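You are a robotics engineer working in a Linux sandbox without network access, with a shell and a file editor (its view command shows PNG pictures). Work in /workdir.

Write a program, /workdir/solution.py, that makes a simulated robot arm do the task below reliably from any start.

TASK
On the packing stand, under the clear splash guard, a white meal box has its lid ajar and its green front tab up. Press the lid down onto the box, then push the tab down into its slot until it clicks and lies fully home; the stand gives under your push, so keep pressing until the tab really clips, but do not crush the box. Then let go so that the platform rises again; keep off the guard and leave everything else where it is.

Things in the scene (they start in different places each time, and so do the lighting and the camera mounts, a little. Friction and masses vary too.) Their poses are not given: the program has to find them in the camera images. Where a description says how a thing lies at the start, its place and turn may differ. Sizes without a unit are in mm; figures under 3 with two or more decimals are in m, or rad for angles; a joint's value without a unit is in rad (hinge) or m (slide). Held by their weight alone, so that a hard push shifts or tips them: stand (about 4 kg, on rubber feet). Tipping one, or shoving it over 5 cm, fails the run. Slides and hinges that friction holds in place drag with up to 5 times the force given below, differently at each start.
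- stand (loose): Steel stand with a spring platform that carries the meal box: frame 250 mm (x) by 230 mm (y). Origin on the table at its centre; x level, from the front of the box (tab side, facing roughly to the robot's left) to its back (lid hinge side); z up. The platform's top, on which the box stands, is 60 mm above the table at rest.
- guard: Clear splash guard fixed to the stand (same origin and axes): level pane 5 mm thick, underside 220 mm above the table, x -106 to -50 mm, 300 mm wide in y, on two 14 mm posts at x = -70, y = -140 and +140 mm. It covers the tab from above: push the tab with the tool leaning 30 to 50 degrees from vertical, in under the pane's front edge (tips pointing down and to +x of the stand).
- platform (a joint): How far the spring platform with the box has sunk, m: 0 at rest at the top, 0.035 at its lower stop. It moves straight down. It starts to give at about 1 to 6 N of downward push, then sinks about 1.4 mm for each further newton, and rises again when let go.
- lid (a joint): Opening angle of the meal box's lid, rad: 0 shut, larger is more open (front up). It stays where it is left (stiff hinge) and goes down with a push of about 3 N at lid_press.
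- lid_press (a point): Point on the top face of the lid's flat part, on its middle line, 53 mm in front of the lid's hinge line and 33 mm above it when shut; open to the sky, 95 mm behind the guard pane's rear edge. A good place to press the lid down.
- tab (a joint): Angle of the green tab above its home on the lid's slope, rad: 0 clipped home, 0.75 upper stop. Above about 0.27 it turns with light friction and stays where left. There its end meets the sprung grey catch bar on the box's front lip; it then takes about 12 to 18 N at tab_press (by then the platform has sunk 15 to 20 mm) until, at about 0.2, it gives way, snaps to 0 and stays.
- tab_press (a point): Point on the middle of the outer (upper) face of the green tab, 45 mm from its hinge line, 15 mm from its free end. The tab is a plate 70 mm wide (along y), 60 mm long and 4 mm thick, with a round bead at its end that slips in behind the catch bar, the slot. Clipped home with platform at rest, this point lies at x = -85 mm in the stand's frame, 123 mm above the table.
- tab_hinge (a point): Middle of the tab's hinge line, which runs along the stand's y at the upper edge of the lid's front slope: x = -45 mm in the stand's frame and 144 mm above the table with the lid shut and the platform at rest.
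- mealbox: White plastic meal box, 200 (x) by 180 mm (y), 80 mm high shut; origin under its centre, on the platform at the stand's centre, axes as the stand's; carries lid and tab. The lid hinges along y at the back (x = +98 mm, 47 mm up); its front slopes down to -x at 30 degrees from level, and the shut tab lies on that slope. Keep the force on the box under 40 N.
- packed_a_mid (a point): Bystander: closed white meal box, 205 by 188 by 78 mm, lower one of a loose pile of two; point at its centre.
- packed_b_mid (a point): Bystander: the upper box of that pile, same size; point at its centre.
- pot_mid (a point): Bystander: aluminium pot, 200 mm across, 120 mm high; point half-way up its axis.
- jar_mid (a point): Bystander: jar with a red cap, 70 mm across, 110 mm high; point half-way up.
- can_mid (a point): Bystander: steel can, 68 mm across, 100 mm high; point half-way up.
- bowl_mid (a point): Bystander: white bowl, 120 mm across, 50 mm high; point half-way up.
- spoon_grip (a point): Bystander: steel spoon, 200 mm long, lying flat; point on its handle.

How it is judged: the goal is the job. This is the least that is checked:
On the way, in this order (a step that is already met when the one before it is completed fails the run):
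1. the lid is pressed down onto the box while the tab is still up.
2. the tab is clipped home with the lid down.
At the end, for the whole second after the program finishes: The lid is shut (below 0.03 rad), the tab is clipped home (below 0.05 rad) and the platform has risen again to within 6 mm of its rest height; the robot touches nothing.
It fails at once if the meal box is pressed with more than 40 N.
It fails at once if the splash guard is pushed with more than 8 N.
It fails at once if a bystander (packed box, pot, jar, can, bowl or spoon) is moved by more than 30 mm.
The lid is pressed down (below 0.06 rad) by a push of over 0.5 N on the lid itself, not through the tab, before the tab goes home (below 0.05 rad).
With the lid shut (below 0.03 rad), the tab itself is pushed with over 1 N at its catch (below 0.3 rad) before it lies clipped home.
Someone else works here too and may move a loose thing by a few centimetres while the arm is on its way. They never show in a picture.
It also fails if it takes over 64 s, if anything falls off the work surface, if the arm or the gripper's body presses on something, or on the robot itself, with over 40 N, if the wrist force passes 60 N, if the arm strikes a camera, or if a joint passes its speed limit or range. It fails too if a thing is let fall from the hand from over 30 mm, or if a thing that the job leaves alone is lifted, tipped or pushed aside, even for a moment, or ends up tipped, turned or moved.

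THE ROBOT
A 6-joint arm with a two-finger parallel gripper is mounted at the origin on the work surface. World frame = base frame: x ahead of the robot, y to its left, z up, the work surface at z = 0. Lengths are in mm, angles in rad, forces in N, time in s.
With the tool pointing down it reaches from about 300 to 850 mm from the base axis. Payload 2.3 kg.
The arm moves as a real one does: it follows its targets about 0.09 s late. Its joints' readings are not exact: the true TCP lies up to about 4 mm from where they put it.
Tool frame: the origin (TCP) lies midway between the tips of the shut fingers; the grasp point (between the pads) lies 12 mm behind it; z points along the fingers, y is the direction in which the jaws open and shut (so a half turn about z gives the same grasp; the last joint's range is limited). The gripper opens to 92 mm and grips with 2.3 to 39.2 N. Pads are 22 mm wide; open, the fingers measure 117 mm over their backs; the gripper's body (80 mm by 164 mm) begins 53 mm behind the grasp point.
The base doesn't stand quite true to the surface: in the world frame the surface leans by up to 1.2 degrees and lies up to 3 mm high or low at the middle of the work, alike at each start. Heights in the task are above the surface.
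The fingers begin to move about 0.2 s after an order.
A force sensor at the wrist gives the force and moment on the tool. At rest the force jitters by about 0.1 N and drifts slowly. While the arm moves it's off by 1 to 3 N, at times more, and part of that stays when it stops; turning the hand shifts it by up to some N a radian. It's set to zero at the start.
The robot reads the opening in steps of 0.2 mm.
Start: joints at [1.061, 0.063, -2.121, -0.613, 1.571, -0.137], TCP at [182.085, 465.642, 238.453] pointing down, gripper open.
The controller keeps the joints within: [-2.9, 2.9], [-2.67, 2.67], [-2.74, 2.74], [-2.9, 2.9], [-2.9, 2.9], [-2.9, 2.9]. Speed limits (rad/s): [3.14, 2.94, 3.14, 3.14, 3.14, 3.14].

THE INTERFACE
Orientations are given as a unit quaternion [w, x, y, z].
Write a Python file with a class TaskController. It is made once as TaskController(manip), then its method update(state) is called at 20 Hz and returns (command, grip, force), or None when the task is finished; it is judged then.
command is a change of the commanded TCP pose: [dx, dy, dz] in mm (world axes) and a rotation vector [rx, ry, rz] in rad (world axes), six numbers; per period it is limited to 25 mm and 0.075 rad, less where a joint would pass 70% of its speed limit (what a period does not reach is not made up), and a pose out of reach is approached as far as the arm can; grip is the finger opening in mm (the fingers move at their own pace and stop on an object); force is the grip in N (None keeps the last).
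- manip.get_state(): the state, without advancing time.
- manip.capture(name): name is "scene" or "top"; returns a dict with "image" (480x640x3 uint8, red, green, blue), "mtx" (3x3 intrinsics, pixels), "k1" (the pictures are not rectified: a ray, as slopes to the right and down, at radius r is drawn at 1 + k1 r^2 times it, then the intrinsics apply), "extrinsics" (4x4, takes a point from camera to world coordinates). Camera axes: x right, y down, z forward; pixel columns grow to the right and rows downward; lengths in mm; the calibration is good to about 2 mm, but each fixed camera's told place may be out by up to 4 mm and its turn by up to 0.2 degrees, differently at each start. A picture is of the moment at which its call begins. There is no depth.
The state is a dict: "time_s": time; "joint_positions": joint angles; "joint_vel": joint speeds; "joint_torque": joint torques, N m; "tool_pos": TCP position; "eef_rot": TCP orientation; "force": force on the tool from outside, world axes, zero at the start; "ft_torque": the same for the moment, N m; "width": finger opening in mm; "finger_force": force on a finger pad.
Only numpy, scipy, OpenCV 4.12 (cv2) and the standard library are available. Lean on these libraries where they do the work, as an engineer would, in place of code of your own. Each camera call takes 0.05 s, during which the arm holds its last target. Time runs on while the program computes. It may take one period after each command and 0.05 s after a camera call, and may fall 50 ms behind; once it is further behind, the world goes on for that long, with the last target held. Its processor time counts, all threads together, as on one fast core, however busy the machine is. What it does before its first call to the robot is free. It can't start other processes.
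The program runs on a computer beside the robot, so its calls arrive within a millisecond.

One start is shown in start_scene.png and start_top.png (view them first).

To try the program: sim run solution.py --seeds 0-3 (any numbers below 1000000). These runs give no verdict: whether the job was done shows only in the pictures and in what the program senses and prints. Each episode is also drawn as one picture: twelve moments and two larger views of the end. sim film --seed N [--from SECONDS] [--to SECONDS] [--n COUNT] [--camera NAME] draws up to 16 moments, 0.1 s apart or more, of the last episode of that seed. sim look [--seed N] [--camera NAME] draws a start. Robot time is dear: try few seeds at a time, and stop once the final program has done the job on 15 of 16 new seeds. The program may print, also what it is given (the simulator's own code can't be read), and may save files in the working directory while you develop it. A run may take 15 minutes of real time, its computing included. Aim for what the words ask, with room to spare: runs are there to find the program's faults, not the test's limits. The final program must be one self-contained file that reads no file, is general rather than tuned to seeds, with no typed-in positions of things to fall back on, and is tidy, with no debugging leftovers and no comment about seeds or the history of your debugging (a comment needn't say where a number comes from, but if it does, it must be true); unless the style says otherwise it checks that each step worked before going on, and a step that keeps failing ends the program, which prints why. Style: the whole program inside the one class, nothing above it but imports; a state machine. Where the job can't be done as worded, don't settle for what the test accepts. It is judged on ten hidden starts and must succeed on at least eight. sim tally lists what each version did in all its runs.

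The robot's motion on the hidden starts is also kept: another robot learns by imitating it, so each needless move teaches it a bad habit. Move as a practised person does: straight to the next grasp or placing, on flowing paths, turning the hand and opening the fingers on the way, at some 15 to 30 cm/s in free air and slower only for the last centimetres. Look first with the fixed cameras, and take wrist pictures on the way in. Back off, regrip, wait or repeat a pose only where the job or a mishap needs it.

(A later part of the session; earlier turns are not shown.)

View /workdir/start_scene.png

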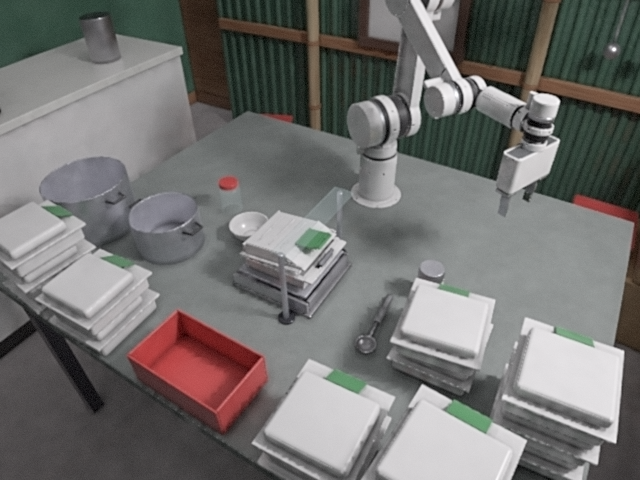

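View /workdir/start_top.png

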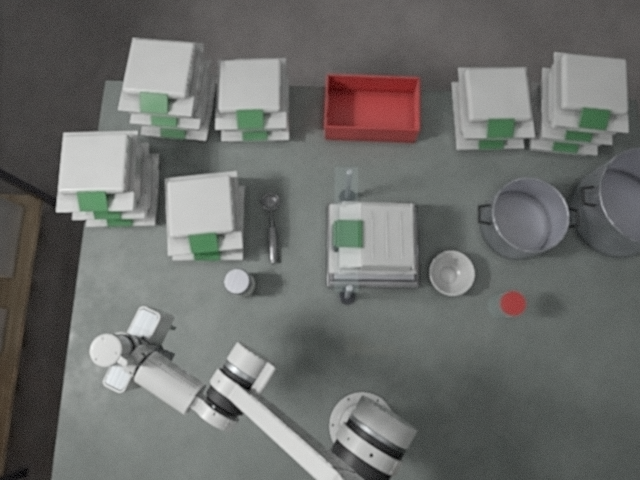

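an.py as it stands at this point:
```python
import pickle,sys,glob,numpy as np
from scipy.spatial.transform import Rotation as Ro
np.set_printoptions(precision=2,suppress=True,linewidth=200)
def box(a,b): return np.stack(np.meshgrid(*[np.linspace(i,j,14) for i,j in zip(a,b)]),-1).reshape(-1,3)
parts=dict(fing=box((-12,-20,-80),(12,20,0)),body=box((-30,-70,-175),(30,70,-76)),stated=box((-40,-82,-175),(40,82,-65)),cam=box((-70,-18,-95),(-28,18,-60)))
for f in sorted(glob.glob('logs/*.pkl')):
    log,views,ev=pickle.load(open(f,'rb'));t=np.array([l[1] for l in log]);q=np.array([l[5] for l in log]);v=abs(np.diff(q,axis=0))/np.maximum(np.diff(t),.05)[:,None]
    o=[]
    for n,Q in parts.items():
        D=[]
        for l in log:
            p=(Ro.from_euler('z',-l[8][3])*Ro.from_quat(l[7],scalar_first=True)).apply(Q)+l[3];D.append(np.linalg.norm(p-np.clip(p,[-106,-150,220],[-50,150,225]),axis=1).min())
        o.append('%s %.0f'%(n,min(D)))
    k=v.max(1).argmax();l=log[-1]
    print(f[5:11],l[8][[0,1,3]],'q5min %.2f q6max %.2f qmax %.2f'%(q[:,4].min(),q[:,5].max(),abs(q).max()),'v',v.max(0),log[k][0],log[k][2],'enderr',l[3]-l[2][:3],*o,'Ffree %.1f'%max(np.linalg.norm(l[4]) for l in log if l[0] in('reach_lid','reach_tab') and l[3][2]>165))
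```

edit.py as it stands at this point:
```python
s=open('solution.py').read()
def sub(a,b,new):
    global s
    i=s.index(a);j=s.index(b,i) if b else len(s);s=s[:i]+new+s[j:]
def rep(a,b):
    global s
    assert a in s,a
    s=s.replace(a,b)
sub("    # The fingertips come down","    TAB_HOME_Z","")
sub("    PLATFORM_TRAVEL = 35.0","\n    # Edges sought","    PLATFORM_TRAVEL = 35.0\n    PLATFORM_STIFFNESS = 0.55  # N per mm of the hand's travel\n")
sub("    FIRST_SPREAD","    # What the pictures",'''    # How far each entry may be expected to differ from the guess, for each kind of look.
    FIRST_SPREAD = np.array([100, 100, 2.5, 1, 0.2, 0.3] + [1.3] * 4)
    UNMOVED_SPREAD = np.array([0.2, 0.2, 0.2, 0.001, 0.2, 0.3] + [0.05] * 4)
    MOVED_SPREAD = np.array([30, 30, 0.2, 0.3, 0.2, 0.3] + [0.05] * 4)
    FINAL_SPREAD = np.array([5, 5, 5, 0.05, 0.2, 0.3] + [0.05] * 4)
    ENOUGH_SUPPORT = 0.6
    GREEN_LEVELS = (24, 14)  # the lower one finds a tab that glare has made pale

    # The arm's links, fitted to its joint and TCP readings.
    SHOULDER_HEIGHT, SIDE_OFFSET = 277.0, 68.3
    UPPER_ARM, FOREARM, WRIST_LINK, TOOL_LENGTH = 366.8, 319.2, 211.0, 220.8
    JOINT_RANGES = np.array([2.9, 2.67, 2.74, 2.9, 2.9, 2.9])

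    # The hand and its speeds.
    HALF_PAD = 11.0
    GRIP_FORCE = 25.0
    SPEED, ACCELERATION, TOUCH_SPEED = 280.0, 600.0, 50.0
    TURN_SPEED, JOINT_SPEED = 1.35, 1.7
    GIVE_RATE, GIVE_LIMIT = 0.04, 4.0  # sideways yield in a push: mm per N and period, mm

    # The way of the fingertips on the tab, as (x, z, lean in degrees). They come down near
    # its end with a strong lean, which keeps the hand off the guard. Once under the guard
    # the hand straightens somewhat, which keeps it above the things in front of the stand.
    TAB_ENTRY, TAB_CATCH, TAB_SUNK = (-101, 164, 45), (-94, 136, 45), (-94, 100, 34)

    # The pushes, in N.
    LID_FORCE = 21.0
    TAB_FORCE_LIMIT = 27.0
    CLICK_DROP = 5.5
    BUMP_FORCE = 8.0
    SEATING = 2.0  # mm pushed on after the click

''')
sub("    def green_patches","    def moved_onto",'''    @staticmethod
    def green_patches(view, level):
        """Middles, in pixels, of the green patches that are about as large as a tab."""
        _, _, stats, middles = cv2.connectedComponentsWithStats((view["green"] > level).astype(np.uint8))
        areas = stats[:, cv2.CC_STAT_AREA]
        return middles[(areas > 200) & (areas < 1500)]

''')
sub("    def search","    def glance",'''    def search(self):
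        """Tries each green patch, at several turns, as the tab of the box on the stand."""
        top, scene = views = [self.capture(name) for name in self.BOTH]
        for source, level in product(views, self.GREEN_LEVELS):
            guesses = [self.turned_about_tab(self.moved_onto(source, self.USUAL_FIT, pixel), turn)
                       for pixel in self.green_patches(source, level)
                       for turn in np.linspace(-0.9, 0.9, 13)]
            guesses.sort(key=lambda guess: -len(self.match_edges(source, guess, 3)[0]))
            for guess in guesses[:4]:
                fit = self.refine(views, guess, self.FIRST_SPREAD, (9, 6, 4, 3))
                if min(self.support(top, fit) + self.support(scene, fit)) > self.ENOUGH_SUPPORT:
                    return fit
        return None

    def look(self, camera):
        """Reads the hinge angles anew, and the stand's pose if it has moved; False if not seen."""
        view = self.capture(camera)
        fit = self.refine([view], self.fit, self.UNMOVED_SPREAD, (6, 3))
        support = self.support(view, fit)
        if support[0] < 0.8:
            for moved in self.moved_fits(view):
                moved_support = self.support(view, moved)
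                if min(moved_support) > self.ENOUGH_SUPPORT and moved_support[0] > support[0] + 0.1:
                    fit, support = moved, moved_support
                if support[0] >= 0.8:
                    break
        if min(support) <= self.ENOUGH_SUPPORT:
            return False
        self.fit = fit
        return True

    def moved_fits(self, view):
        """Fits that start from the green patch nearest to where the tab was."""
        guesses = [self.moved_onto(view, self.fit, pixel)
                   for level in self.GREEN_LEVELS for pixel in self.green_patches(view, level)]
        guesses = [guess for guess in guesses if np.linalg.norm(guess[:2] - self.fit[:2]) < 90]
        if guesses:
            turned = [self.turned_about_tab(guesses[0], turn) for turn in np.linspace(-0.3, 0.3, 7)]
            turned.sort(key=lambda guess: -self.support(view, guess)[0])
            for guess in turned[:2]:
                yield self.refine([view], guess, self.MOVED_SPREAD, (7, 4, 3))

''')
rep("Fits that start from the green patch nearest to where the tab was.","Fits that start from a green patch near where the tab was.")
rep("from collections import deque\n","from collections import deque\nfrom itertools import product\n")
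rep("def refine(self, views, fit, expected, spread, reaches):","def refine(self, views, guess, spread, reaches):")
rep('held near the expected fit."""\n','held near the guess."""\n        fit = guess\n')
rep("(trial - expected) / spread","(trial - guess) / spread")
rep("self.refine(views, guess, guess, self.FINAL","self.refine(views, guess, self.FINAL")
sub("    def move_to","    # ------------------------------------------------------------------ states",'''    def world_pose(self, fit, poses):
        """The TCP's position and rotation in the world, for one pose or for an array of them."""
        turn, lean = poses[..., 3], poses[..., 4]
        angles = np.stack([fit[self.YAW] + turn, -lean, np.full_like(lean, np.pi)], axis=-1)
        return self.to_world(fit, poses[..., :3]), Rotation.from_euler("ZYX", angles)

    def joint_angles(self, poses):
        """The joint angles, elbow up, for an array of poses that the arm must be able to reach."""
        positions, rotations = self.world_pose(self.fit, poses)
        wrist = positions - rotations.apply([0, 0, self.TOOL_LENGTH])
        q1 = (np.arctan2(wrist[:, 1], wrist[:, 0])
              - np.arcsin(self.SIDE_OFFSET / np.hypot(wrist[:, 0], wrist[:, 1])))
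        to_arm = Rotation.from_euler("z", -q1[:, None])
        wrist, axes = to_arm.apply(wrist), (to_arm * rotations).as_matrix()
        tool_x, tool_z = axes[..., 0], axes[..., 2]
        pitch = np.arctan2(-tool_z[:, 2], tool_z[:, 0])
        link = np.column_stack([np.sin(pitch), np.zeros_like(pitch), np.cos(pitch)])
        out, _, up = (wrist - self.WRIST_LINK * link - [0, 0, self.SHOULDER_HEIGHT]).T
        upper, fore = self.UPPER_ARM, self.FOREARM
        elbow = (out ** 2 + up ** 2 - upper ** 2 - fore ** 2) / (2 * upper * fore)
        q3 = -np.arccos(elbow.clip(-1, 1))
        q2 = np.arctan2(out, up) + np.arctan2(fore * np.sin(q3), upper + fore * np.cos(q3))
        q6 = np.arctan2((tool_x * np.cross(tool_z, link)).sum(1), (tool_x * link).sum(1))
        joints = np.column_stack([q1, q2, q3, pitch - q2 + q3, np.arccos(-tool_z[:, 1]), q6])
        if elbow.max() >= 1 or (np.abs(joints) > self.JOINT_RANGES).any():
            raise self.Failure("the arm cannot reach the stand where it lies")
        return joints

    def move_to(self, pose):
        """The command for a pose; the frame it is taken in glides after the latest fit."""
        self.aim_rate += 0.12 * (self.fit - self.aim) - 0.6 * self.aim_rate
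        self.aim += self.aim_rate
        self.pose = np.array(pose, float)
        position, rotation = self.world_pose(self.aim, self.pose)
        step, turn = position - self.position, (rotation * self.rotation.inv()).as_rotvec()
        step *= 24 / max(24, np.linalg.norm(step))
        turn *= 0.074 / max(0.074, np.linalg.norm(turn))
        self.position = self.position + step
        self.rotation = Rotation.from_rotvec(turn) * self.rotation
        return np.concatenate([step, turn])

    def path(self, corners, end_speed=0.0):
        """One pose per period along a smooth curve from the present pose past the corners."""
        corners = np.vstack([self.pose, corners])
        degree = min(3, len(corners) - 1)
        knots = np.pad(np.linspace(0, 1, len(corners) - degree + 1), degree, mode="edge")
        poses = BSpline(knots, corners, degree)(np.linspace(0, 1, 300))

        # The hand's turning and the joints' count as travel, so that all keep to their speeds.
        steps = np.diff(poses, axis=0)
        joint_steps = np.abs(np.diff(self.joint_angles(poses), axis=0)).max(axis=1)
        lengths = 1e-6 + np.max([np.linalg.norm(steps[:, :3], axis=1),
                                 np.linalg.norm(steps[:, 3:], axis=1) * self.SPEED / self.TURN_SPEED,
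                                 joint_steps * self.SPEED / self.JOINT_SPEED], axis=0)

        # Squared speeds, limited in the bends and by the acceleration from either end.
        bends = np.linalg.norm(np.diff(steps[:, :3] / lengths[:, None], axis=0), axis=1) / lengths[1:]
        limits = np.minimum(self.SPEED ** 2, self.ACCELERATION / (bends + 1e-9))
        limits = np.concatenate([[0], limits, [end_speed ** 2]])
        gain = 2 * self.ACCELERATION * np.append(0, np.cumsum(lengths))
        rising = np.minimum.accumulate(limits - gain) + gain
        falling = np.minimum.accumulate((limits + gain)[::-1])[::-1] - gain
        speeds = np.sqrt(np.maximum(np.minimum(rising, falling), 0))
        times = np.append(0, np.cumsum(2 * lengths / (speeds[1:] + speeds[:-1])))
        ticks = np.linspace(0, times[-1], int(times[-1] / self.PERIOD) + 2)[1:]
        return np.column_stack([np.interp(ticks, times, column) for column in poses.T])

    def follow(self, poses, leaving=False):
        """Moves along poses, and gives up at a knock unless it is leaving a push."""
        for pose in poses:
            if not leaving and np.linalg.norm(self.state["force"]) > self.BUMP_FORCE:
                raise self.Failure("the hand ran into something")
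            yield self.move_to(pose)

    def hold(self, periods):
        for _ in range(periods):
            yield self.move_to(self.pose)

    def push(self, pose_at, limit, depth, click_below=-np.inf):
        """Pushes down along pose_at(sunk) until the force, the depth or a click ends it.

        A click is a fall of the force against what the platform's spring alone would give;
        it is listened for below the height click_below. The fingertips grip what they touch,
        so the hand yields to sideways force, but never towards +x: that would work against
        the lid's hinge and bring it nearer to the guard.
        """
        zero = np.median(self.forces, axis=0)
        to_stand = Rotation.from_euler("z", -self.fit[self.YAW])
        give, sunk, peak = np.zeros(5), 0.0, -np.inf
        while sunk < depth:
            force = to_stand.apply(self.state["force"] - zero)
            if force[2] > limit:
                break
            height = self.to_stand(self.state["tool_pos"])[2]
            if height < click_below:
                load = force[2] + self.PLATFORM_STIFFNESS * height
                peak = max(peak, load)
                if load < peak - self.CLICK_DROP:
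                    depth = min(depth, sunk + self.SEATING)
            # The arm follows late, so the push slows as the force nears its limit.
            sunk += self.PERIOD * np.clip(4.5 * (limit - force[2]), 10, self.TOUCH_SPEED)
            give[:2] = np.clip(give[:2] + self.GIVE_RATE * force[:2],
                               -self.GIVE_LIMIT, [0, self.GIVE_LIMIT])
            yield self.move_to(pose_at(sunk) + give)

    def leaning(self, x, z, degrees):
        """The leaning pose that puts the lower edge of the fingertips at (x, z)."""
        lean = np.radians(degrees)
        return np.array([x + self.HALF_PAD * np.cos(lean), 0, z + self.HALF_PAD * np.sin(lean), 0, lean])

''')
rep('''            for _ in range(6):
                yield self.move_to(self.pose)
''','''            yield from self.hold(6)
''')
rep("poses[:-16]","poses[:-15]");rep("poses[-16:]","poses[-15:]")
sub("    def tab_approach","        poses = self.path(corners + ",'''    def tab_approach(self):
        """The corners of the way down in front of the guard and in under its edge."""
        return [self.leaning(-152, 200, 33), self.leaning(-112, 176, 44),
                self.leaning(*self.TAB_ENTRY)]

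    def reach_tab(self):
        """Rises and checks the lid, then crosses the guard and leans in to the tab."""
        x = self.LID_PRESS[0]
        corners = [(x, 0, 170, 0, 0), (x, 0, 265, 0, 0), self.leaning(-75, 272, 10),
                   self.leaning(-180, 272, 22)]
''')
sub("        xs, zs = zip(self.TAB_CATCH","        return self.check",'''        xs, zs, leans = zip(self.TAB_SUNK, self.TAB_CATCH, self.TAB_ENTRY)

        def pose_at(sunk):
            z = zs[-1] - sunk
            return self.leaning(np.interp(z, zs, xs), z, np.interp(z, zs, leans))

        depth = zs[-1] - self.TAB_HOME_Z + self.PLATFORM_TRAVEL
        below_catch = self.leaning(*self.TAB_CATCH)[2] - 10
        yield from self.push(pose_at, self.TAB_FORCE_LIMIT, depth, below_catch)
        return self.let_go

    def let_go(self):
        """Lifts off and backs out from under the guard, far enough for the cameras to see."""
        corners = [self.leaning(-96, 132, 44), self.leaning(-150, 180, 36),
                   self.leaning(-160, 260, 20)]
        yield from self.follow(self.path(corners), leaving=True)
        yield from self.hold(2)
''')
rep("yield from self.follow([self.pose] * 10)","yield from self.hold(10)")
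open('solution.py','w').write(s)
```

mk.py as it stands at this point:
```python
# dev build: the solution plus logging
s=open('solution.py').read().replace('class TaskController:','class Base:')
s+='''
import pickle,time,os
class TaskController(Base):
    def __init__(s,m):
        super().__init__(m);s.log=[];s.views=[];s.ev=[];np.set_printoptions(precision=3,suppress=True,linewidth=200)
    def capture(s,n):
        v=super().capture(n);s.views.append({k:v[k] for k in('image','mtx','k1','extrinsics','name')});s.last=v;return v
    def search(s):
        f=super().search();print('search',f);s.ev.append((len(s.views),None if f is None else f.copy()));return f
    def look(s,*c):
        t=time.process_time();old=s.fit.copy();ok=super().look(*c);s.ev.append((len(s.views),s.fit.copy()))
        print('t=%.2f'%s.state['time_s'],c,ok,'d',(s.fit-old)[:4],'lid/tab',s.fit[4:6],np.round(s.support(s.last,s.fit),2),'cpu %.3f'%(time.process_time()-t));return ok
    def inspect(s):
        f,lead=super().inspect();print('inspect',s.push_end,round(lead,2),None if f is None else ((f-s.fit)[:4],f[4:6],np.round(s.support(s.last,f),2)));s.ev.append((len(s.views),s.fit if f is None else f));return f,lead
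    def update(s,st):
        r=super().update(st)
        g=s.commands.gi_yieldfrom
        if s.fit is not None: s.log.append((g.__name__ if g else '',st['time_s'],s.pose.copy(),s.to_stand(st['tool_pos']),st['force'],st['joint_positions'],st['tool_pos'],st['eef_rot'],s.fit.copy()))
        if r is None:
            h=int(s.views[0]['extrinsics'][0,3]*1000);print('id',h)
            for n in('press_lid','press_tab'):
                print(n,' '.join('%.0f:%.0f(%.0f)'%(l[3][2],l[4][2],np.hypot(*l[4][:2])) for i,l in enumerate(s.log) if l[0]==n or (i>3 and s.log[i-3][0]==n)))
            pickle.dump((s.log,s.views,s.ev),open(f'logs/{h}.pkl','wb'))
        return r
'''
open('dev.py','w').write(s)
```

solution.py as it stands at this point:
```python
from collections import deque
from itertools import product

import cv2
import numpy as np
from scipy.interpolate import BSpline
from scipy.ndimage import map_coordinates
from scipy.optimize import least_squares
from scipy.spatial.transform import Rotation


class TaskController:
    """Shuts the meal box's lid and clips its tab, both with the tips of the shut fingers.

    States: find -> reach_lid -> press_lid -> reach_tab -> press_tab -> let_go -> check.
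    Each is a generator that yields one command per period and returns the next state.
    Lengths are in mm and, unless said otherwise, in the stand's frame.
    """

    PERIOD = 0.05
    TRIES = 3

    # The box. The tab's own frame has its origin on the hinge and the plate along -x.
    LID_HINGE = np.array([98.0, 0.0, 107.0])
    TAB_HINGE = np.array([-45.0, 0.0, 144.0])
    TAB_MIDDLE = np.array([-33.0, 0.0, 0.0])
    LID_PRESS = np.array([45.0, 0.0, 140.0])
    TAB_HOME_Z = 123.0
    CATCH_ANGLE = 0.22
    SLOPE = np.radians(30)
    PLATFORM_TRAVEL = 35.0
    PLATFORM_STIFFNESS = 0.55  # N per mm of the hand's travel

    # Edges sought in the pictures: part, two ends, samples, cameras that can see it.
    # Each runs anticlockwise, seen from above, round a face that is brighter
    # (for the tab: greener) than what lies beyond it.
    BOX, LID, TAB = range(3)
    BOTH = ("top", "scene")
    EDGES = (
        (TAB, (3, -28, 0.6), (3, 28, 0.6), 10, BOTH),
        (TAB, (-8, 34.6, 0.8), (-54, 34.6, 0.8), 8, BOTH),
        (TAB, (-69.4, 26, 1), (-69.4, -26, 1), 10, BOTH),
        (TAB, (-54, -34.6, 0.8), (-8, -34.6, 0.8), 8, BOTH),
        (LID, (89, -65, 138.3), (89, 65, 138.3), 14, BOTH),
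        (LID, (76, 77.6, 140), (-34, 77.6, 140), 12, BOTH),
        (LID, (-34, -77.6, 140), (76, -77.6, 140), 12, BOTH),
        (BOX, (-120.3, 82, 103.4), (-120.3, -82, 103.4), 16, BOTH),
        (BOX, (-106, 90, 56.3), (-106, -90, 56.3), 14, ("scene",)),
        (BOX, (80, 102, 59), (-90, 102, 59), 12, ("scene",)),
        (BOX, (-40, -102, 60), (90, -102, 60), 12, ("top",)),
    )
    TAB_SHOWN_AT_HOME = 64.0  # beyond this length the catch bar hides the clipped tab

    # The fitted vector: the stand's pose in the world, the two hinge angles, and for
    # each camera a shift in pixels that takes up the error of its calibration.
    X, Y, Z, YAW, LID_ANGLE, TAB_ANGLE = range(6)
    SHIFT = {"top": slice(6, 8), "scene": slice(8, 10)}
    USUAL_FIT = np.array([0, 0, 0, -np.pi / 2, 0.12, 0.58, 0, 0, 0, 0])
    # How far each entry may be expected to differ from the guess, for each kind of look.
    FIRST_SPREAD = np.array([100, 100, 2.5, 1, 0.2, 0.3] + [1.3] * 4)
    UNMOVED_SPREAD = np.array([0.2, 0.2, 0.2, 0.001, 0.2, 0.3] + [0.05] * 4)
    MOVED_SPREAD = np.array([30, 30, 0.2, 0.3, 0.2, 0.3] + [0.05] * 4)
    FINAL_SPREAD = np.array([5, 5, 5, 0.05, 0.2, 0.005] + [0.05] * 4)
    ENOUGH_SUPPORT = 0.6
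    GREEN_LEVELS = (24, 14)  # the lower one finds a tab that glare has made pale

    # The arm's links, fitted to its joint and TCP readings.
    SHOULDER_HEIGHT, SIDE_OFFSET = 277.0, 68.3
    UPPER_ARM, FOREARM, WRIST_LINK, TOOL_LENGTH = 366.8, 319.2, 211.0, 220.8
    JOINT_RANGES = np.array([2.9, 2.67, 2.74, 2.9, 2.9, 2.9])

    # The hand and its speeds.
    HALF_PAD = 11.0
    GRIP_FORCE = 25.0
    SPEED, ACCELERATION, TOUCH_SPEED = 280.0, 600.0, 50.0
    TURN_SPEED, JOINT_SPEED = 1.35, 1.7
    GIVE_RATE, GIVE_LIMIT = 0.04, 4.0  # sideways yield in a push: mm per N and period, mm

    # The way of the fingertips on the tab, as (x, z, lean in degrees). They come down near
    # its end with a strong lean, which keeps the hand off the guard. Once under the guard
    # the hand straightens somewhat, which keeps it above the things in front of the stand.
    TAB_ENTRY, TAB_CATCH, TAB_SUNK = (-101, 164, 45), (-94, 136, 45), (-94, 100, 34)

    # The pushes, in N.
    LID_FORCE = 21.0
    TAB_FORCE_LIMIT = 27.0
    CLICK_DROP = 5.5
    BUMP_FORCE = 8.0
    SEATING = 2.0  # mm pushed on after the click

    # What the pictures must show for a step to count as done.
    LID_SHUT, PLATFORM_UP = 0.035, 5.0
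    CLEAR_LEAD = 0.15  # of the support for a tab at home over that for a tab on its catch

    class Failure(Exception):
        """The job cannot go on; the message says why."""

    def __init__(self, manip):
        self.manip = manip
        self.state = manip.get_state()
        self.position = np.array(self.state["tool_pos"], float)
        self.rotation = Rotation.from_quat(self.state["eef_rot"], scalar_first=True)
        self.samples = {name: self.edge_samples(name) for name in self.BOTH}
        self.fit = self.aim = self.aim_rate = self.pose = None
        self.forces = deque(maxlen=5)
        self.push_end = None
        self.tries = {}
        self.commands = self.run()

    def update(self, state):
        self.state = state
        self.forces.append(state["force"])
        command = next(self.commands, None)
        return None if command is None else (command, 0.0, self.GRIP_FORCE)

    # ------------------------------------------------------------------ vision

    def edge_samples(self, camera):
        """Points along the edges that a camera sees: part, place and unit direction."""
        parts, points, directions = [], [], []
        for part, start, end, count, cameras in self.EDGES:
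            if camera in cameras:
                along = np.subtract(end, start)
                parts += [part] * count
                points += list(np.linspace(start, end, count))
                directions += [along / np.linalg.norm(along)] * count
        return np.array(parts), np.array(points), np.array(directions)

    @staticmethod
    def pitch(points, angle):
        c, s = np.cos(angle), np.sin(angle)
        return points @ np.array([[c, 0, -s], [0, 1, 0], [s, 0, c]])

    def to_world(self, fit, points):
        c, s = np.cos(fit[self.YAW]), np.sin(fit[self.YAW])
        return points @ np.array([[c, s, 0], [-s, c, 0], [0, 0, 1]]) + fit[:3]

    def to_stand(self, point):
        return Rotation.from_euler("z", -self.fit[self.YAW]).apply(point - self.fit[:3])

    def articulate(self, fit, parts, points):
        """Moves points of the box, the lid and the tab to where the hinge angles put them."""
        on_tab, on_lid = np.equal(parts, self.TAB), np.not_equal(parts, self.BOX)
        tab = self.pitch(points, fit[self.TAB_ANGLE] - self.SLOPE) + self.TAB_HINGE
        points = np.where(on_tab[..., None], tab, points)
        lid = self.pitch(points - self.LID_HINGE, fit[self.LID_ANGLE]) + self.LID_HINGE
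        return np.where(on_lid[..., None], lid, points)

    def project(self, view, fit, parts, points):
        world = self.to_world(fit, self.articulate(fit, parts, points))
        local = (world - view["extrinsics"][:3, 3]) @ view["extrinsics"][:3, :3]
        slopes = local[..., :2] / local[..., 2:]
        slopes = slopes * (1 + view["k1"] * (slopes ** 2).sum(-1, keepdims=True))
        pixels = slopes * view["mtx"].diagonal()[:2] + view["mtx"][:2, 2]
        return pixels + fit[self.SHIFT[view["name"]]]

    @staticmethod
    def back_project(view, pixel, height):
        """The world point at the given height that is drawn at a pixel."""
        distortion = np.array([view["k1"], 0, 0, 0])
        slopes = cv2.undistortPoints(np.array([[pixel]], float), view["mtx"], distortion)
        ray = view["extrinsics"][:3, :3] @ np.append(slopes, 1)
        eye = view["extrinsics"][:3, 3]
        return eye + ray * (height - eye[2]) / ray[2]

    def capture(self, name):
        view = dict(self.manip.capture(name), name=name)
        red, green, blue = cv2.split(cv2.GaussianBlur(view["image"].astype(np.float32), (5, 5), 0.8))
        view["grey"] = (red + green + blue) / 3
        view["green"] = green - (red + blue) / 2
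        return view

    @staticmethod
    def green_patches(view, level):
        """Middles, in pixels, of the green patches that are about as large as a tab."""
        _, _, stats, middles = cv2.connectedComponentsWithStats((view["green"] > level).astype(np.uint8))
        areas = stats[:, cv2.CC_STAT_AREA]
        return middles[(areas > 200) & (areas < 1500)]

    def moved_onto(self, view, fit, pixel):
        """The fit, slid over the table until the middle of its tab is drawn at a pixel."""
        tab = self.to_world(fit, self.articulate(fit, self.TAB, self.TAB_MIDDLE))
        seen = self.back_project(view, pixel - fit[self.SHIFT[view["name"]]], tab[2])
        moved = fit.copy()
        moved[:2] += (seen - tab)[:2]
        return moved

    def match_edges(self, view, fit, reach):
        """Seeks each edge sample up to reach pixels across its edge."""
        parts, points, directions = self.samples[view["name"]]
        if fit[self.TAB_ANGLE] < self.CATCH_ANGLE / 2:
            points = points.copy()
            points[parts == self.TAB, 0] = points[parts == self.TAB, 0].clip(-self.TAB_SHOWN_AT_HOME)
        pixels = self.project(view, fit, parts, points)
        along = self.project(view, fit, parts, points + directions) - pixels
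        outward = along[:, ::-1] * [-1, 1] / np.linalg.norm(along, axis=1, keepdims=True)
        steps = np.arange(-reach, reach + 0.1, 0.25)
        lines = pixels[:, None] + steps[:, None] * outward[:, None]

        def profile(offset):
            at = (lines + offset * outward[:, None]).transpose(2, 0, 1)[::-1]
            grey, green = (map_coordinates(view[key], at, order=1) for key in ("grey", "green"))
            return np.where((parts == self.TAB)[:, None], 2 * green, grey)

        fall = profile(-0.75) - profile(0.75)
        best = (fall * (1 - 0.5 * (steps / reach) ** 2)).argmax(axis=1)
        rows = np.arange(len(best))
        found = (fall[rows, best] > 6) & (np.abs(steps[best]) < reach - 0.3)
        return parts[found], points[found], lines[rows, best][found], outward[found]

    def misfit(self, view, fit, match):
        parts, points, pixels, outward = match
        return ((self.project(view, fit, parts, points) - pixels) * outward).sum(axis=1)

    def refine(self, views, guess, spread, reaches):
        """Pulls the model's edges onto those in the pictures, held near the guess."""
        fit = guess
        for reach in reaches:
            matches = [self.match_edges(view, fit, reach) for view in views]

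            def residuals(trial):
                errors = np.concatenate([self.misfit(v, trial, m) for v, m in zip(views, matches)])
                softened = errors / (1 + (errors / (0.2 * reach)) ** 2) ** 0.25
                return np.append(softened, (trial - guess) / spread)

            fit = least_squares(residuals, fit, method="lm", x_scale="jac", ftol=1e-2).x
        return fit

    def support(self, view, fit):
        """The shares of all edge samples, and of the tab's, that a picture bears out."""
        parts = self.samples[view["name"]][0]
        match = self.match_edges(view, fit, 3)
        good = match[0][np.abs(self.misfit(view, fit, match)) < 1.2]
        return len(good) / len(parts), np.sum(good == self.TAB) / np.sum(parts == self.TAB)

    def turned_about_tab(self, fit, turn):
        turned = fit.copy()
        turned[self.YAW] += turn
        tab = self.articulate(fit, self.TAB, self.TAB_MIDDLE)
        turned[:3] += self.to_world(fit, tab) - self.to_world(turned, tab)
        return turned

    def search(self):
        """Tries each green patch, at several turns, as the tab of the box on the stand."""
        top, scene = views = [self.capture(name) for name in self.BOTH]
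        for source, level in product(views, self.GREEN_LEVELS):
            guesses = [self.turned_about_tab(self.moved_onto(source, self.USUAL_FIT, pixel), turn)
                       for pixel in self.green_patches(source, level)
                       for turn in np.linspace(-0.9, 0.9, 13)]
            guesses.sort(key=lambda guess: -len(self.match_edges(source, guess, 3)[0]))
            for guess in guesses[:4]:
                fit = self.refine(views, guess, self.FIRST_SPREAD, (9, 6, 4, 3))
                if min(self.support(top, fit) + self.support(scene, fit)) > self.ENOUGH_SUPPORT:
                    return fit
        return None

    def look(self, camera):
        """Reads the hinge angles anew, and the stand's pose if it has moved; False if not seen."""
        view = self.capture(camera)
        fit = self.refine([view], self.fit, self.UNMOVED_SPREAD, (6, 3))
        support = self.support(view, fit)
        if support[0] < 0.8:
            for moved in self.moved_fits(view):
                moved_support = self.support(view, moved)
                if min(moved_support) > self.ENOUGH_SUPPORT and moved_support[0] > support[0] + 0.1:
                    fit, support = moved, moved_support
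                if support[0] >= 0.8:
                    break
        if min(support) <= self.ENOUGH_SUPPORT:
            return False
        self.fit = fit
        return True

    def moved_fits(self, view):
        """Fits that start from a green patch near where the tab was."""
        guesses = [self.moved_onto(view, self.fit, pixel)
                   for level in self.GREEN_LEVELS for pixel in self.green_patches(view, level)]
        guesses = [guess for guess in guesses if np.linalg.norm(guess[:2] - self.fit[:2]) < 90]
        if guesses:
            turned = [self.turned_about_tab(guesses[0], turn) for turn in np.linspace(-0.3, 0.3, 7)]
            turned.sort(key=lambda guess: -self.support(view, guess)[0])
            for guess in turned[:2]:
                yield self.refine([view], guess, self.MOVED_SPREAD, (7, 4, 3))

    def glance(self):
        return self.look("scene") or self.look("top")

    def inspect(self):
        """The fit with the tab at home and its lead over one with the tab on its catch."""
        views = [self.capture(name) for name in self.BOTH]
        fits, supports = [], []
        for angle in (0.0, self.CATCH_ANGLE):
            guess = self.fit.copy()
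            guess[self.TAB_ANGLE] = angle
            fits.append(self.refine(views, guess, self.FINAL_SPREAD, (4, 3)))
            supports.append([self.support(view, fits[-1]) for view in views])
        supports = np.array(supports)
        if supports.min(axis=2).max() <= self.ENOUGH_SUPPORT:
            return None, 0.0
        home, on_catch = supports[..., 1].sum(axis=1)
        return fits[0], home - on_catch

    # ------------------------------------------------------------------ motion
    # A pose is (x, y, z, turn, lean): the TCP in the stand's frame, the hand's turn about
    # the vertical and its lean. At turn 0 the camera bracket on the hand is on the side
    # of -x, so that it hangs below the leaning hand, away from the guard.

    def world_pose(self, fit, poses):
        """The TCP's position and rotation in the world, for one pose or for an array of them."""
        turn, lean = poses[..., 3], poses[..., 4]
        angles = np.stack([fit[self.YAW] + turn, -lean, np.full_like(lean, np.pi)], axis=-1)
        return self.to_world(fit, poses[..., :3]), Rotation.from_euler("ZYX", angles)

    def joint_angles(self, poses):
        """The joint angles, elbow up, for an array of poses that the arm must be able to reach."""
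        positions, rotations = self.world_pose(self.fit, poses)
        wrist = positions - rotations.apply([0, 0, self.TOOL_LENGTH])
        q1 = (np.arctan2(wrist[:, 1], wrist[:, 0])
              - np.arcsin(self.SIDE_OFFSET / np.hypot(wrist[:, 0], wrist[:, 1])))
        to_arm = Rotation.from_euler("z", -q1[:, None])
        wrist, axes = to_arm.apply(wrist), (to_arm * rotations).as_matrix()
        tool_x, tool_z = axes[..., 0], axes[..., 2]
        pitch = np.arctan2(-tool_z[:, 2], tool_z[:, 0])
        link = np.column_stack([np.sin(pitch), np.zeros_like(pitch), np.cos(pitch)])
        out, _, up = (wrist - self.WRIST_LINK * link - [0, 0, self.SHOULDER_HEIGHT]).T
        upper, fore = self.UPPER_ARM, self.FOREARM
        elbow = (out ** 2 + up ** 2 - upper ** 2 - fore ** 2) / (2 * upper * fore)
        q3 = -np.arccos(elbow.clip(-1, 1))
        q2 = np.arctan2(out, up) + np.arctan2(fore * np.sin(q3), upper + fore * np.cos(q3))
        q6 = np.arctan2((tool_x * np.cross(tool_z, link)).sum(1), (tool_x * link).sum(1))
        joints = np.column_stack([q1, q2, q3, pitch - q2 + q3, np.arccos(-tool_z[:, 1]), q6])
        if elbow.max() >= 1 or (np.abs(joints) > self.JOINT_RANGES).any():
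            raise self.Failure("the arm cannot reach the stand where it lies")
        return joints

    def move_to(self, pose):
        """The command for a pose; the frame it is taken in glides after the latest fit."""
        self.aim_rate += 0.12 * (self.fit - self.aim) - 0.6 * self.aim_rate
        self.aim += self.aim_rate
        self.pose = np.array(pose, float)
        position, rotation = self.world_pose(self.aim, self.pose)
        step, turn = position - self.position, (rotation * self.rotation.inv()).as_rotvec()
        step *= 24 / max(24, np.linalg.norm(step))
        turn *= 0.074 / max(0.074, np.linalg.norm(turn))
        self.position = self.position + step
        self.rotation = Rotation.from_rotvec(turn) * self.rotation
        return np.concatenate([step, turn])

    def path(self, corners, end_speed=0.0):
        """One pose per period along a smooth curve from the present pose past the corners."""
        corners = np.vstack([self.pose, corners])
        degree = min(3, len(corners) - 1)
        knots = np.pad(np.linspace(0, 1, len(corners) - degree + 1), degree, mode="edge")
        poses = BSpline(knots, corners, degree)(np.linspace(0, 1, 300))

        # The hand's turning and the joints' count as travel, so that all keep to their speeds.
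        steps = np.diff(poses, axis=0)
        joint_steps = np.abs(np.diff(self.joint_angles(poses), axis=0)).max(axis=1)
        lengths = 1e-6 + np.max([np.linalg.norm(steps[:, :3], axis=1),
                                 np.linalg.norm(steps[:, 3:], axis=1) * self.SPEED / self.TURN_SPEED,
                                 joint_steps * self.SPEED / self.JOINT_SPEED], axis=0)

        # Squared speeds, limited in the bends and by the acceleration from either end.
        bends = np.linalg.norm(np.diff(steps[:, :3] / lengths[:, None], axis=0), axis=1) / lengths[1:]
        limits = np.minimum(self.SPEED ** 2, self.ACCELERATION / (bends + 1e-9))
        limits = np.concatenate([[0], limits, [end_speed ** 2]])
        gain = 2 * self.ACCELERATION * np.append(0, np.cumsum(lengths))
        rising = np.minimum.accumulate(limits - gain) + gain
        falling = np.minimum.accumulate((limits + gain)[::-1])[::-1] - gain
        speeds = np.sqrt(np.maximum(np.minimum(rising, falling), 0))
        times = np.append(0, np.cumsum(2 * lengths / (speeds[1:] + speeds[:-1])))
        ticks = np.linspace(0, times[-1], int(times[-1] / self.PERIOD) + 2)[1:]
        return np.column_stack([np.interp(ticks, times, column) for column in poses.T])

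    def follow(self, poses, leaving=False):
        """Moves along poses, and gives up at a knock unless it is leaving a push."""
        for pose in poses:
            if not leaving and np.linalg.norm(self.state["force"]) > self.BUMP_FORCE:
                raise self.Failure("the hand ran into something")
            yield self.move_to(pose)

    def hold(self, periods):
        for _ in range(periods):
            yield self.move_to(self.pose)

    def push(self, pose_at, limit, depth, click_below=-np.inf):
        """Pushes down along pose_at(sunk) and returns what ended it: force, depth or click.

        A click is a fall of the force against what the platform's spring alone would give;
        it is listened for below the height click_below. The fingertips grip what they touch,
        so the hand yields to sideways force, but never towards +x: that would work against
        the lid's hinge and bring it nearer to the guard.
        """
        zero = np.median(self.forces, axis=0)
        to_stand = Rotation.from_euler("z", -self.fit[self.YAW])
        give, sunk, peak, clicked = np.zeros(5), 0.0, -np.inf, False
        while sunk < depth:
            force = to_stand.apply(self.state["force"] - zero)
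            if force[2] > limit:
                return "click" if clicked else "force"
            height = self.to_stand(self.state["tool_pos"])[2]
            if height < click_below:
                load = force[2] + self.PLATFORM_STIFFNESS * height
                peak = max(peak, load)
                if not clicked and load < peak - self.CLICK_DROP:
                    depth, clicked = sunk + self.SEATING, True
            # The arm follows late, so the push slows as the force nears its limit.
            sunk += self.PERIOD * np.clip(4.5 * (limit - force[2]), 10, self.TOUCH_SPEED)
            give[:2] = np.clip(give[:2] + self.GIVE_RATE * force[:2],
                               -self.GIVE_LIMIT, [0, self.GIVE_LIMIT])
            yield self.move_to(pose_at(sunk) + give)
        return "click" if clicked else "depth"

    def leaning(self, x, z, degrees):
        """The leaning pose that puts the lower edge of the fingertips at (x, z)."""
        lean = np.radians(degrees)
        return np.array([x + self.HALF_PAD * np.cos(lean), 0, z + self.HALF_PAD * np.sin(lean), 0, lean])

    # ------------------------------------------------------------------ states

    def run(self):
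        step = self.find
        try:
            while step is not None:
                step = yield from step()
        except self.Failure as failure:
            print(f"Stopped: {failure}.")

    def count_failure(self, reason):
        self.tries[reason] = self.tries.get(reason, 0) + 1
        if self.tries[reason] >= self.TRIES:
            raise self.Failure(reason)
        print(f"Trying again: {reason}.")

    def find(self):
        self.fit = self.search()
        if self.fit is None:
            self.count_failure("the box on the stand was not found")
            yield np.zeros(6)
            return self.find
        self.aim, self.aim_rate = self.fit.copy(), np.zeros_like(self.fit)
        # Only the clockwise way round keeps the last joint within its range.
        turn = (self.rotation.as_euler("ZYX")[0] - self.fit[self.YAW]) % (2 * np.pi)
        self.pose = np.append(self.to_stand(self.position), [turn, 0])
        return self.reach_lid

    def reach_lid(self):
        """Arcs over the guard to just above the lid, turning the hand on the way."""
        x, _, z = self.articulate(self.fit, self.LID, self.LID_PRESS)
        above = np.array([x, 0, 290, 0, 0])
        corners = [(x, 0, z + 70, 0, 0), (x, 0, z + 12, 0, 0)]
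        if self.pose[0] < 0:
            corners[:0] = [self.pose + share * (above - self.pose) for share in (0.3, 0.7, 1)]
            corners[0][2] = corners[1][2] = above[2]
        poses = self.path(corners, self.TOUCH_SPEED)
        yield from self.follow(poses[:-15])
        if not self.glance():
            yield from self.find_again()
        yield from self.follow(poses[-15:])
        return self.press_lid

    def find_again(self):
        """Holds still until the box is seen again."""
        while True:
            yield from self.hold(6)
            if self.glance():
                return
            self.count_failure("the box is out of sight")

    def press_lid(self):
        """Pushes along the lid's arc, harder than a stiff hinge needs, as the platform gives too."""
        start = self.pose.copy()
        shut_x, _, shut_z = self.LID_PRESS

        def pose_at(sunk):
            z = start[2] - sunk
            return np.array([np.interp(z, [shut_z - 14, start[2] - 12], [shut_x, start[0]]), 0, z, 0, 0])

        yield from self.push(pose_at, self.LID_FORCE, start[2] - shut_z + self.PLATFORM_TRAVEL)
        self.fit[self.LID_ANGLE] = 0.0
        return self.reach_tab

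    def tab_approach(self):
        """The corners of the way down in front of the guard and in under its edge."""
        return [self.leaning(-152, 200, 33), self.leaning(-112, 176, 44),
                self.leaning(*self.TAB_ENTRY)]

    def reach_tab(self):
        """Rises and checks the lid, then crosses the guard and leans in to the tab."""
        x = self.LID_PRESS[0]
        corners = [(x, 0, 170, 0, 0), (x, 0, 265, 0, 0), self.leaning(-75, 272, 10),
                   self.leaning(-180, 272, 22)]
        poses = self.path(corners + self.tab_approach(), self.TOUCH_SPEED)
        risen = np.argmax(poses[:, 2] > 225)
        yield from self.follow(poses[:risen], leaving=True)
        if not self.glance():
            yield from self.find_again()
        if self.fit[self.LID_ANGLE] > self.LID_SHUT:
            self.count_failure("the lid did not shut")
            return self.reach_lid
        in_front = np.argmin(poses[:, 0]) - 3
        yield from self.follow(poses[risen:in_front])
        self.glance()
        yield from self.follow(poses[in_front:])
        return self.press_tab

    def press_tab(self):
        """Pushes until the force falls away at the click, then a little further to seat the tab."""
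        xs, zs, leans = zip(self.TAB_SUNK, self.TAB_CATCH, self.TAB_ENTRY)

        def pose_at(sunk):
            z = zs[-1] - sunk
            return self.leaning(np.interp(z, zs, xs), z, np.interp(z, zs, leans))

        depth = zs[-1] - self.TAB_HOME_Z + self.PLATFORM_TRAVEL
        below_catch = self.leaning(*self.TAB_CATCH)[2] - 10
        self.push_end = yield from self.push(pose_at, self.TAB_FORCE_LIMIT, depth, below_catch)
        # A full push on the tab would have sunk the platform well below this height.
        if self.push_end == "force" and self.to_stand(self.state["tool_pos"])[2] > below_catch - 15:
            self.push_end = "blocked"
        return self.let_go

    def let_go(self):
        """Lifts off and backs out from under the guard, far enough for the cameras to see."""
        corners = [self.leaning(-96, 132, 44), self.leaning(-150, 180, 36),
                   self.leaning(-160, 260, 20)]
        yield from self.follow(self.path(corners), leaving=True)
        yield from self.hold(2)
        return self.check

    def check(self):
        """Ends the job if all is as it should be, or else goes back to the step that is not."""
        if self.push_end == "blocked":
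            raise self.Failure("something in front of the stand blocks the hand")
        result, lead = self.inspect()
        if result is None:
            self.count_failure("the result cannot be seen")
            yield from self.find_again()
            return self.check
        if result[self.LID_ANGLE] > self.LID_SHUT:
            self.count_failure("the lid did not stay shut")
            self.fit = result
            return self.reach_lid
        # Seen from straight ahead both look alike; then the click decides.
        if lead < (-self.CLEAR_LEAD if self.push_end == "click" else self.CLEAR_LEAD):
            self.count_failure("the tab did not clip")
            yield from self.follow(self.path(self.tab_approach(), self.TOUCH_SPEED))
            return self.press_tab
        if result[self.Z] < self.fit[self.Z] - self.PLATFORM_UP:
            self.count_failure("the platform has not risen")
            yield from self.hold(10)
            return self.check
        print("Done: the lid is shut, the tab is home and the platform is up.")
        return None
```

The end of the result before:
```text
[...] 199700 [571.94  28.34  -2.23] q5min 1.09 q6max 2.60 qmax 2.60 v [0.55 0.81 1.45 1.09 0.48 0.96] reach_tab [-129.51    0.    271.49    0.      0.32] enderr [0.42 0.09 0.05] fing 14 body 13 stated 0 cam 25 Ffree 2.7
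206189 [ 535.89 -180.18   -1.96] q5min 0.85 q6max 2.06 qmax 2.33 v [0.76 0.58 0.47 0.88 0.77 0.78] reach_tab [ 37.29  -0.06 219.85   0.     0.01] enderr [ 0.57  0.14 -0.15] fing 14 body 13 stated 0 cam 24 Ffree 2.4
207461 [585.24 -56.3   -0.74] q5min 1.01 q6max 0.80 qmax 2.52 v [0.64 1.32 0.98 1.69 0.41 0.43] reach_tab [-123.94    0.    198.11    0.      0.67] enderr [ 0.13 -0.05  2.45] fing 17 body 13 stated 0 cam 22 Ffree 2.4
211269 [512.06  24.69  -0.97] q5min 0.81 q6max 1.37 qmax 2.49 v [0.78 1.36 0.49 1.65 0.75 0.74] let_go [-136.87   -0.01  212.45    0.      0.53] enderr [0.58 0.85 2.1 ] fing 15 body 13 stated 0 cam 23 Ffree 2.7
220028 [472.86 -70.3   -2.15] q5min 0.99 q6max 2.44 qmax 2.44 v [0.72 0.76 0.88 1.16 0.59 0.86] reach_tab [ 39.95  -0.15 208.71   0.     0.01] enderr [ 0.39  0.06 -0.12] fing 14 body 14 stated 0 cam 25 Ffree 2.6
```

```bash
cd /workdir; cat > edit3.py <<'E'
exec(open('edit.py').read().split('sub("    # The fingertips come down"')[0])
rep('''            if force[2] > limit:
''','''            # One high reading alone is the platform springing back at the click.
            if min(self.forces[-1][2], self.forces[-2][2]) - zero[2] > limit:
''')
rep("np.clip(4.5 * (limit - force[2]), 10, self.TOUCH_SPEED)","np.clip(4.5 * (limit - force[2]), 8, self.TOUCH_SPEED)")
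rep("LID_FORCE = 21.0","LID_FORCE = 20.5")
rep('''        _, _, stats, middles = cv2.connectedComponentsWithStats((view["green"] > level).astype(np.uint8))
''','''        mask = (view["green"] > level).astype(np.uint8)
        _, _, stats, middles = cv2.connectedComponentsWithStats(mask)
''')
rep('''            return np.array([np.interp(z, [shut_z - 14, start[2] - 12], [shut_x, start[0]]), 0, z, 0, 0])
''','''            x = np.interp(z, [shut_z - 14, start[2] - 12], [shut_x, start[0]])
            return np.array([x, 0, z, 0, 0])
''')
rep("# Seen from straight ahead both look alike; then the click decides.","# From straight ahead a tab at home and one on its catch look alike: the click decides.")
open('solution.py','w').write(s)
E
python3 edit3.py; python3 mk.py; mv logs/* old/; python3 - <<'E'
s=open('dev.py').read().replace("f=super().search();","f=super().search();k=1 if f[1]>-30 else -1;f[:2]+=k*np.array([22,33]);f[3]+=.1*k;")
open('moved.py','w').write(s)
E
sim run moved.py --seeds 3,6 | grep -v drawn; python3 an.py; sim run solution.py --seeds 19
```

```text
seed 3: ran (11.77 s, 0.07 s of it while the program computed)
  peaks (forces smoothed over 0.04 s; joint_speed as a share of its limit): {'wrist_N': 20.68, 'joint_speed': 0.28}
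  printed:
    search [ 543.373 -119.782   -0.141   -1.957    0.128    0.511    0.713    0.156    0.533   -0.29 ]
    t=2.87 ('scene',) True d [22.069 33.132  0.004  0.099] lid/tab [0.13  0.509] [0.92 1.  ] cpu 0.128
    t=6.07 ('scene',) True d [-0.013  0.014  0.003  0.   ] lid/tab [0.004 0.498] [0.92 1.  ] cpu 0.037
    t=7.02 ('scene',) True d [-0.003  0.018 -0.007  0.   ] lid/tab [0.002 0.505] [0.91 1.  ] cpu 0.050
    inspect click 0.28 (array([-0.238, -0.416, -0.741,  0.004]), array([0.008, 0.001]), array([0.89, 1.  ]))
    Done: the lid is shut, the tab is home and the platform is up.
    id 216787
    press_lid 163:-1(1) 160:-1(0) 157:-0(0) 156:-0(0) 154:-0(1) 152:0(0) 150:0(0) 147:7(3) 145:7(7) 142:9(9) 140:10(10) 137:11(9) 135:12(8) 133:12(8) 132:13(8) 130:14(7) 129:14(6) 128:14(6) 126:15(5) 125:16(5) 124:16(4) 124:16(4) 123:17(4) 122:17(4) 122:18(4) 121:18(3) 121:18(3) 120:18(3) 120:19(2) 120:19(2) 120:19(2) 119:19(3) 119:19(2) 119:20(2) 118:20(2) 118:20(3) 118:20(2) 118:20(2)
    press_tab 175:-0(1) 172:-0(1) 170:-0(0) 169:0(1) 167:-0(0) 165:0(1) 162:-1(1) 160:-1(1) 157:0(0) 154:3(2) 151:4(4) 149:3(4) 147:3(4) 144:3(2) 141:3(2) 139:6(3) 136:8(4) 134:9(4) 132:10(5) 130:11(5) 128:13(6) 125:14(6) 123:15(6) 121:16(7) 118:15(8) 115:3(1) 113:10(3) 111:14(4) 109:15(5)
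seed 6: ran (11.25 s)
  peaks (forces smoothed over 0.04 s; joint_speed as a share of its limit): {'wrist_N': 20.66, 'joint_speed': 0.3}
  printed:
    search [564.756  59.809  -0.154  -1.634   0.146   0.564  -0.754  -0.19   -0.468  -0.739]
    t=2.35 ('scene',) True d [-21.928 -32.883  -0.002  -0.103] lid/tab [0.149 0.553] [1. 1.] cpu 0.082
    t=5.45 ('scene',) True d [-0.031  0.024  0.014  0.   ] lid/tab [0.001 0.593] [1. 1.] cpu 0.059
    t=6.40 ('scene',) True d [-0.021  0.013  0.011  0.   ] lid/tab [0.001 0.598] [0.99 1.  ] cpu 0.035
    inspect click 0.22 (array([-0.167, -0.332, -0.326, -0.001]), array([0.007, 0.   ]), array([0.98, 1.  ]))
    Done: the lid is shut, the tab is home and the platform is up.
    id 186802
    press_lid 164:0(1) 160:0(0) 158:-0(1) 156:-0(1) 155:0(1) 153:1(1) 151:1(1) 148:7(3) 145:8(5) 143:9(6) 140:10(6) 138:11(6) 136:11(6) 134:12(5) 132:12(6) 130:13(6) 128:14(5) 126:15(6) 125:16(5) 124:17(5) 123:17(5) 122:18(5) 122:18(5) 121:19(5) 121:19(5) 121:19(4) 120:19(4) 120:19(3) 120:20(3) 120:20(3) 119:20(3) 119:20(3) 119:20(3) 118:21(2) 118:21(2) 118:20(2)
    press_tab 175:-1(1) 173:1(1) 171:1(1) 169:1(1) 167:1(1) 165:0(1) 162:0(1) 159:0(1) 157:6(4) 155:7(5) 152:6(5) 150:6(5) 147:5(6) 145:6(3) 142:6(3) 139:7(2) 137:8(3) 134:10(4) 132:12(5) 130:13(5) 128:13(5) 125:15(6) 123:17(6) 121:18(7) 118:18(7) 116:16(7) 114:32(5) 111:15(4) 110:16(3) 109:18(3) 108:18(3)
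2 run
186802 [542.78  26.96  -1.74] q5min 0.90 q6max 2.23 qmax 2.23 v [0.66 0.6  0.66 0.94 0.7  0.89] reach_tab [ 39.47  -0.14 211.03   0.     0.01] enderr [ 0.45  0.13 -0.14] fing 14 body 13 stated 0 cam 25 Ffree 3.9
216787 [565.43 -86.62  -1.86] q5min 0.87 q6max 2.13 qmax 2.30 v [0.73 0.55 0.56 0.87 0.74 0.82] reach_tab [ 39.59  -0.15 210.53   0.     0.01] enderr [ 0.61  0.15 -0.27] fing 14 body 13 stated 0 cam 24 Ffree 2.8
seed 19: ran (10.7 s)
  peaks (forces smoothed over 0.04 s; joint_speed as a share of its limit): {'wrist_N': 33.48, 'joint_speed': 0.34}
  printed:
    Stopped: something in front of the stand blocks the hand.
seed 19 drawn, picture: /workdir/pics/film_69_19.png
1 run
```

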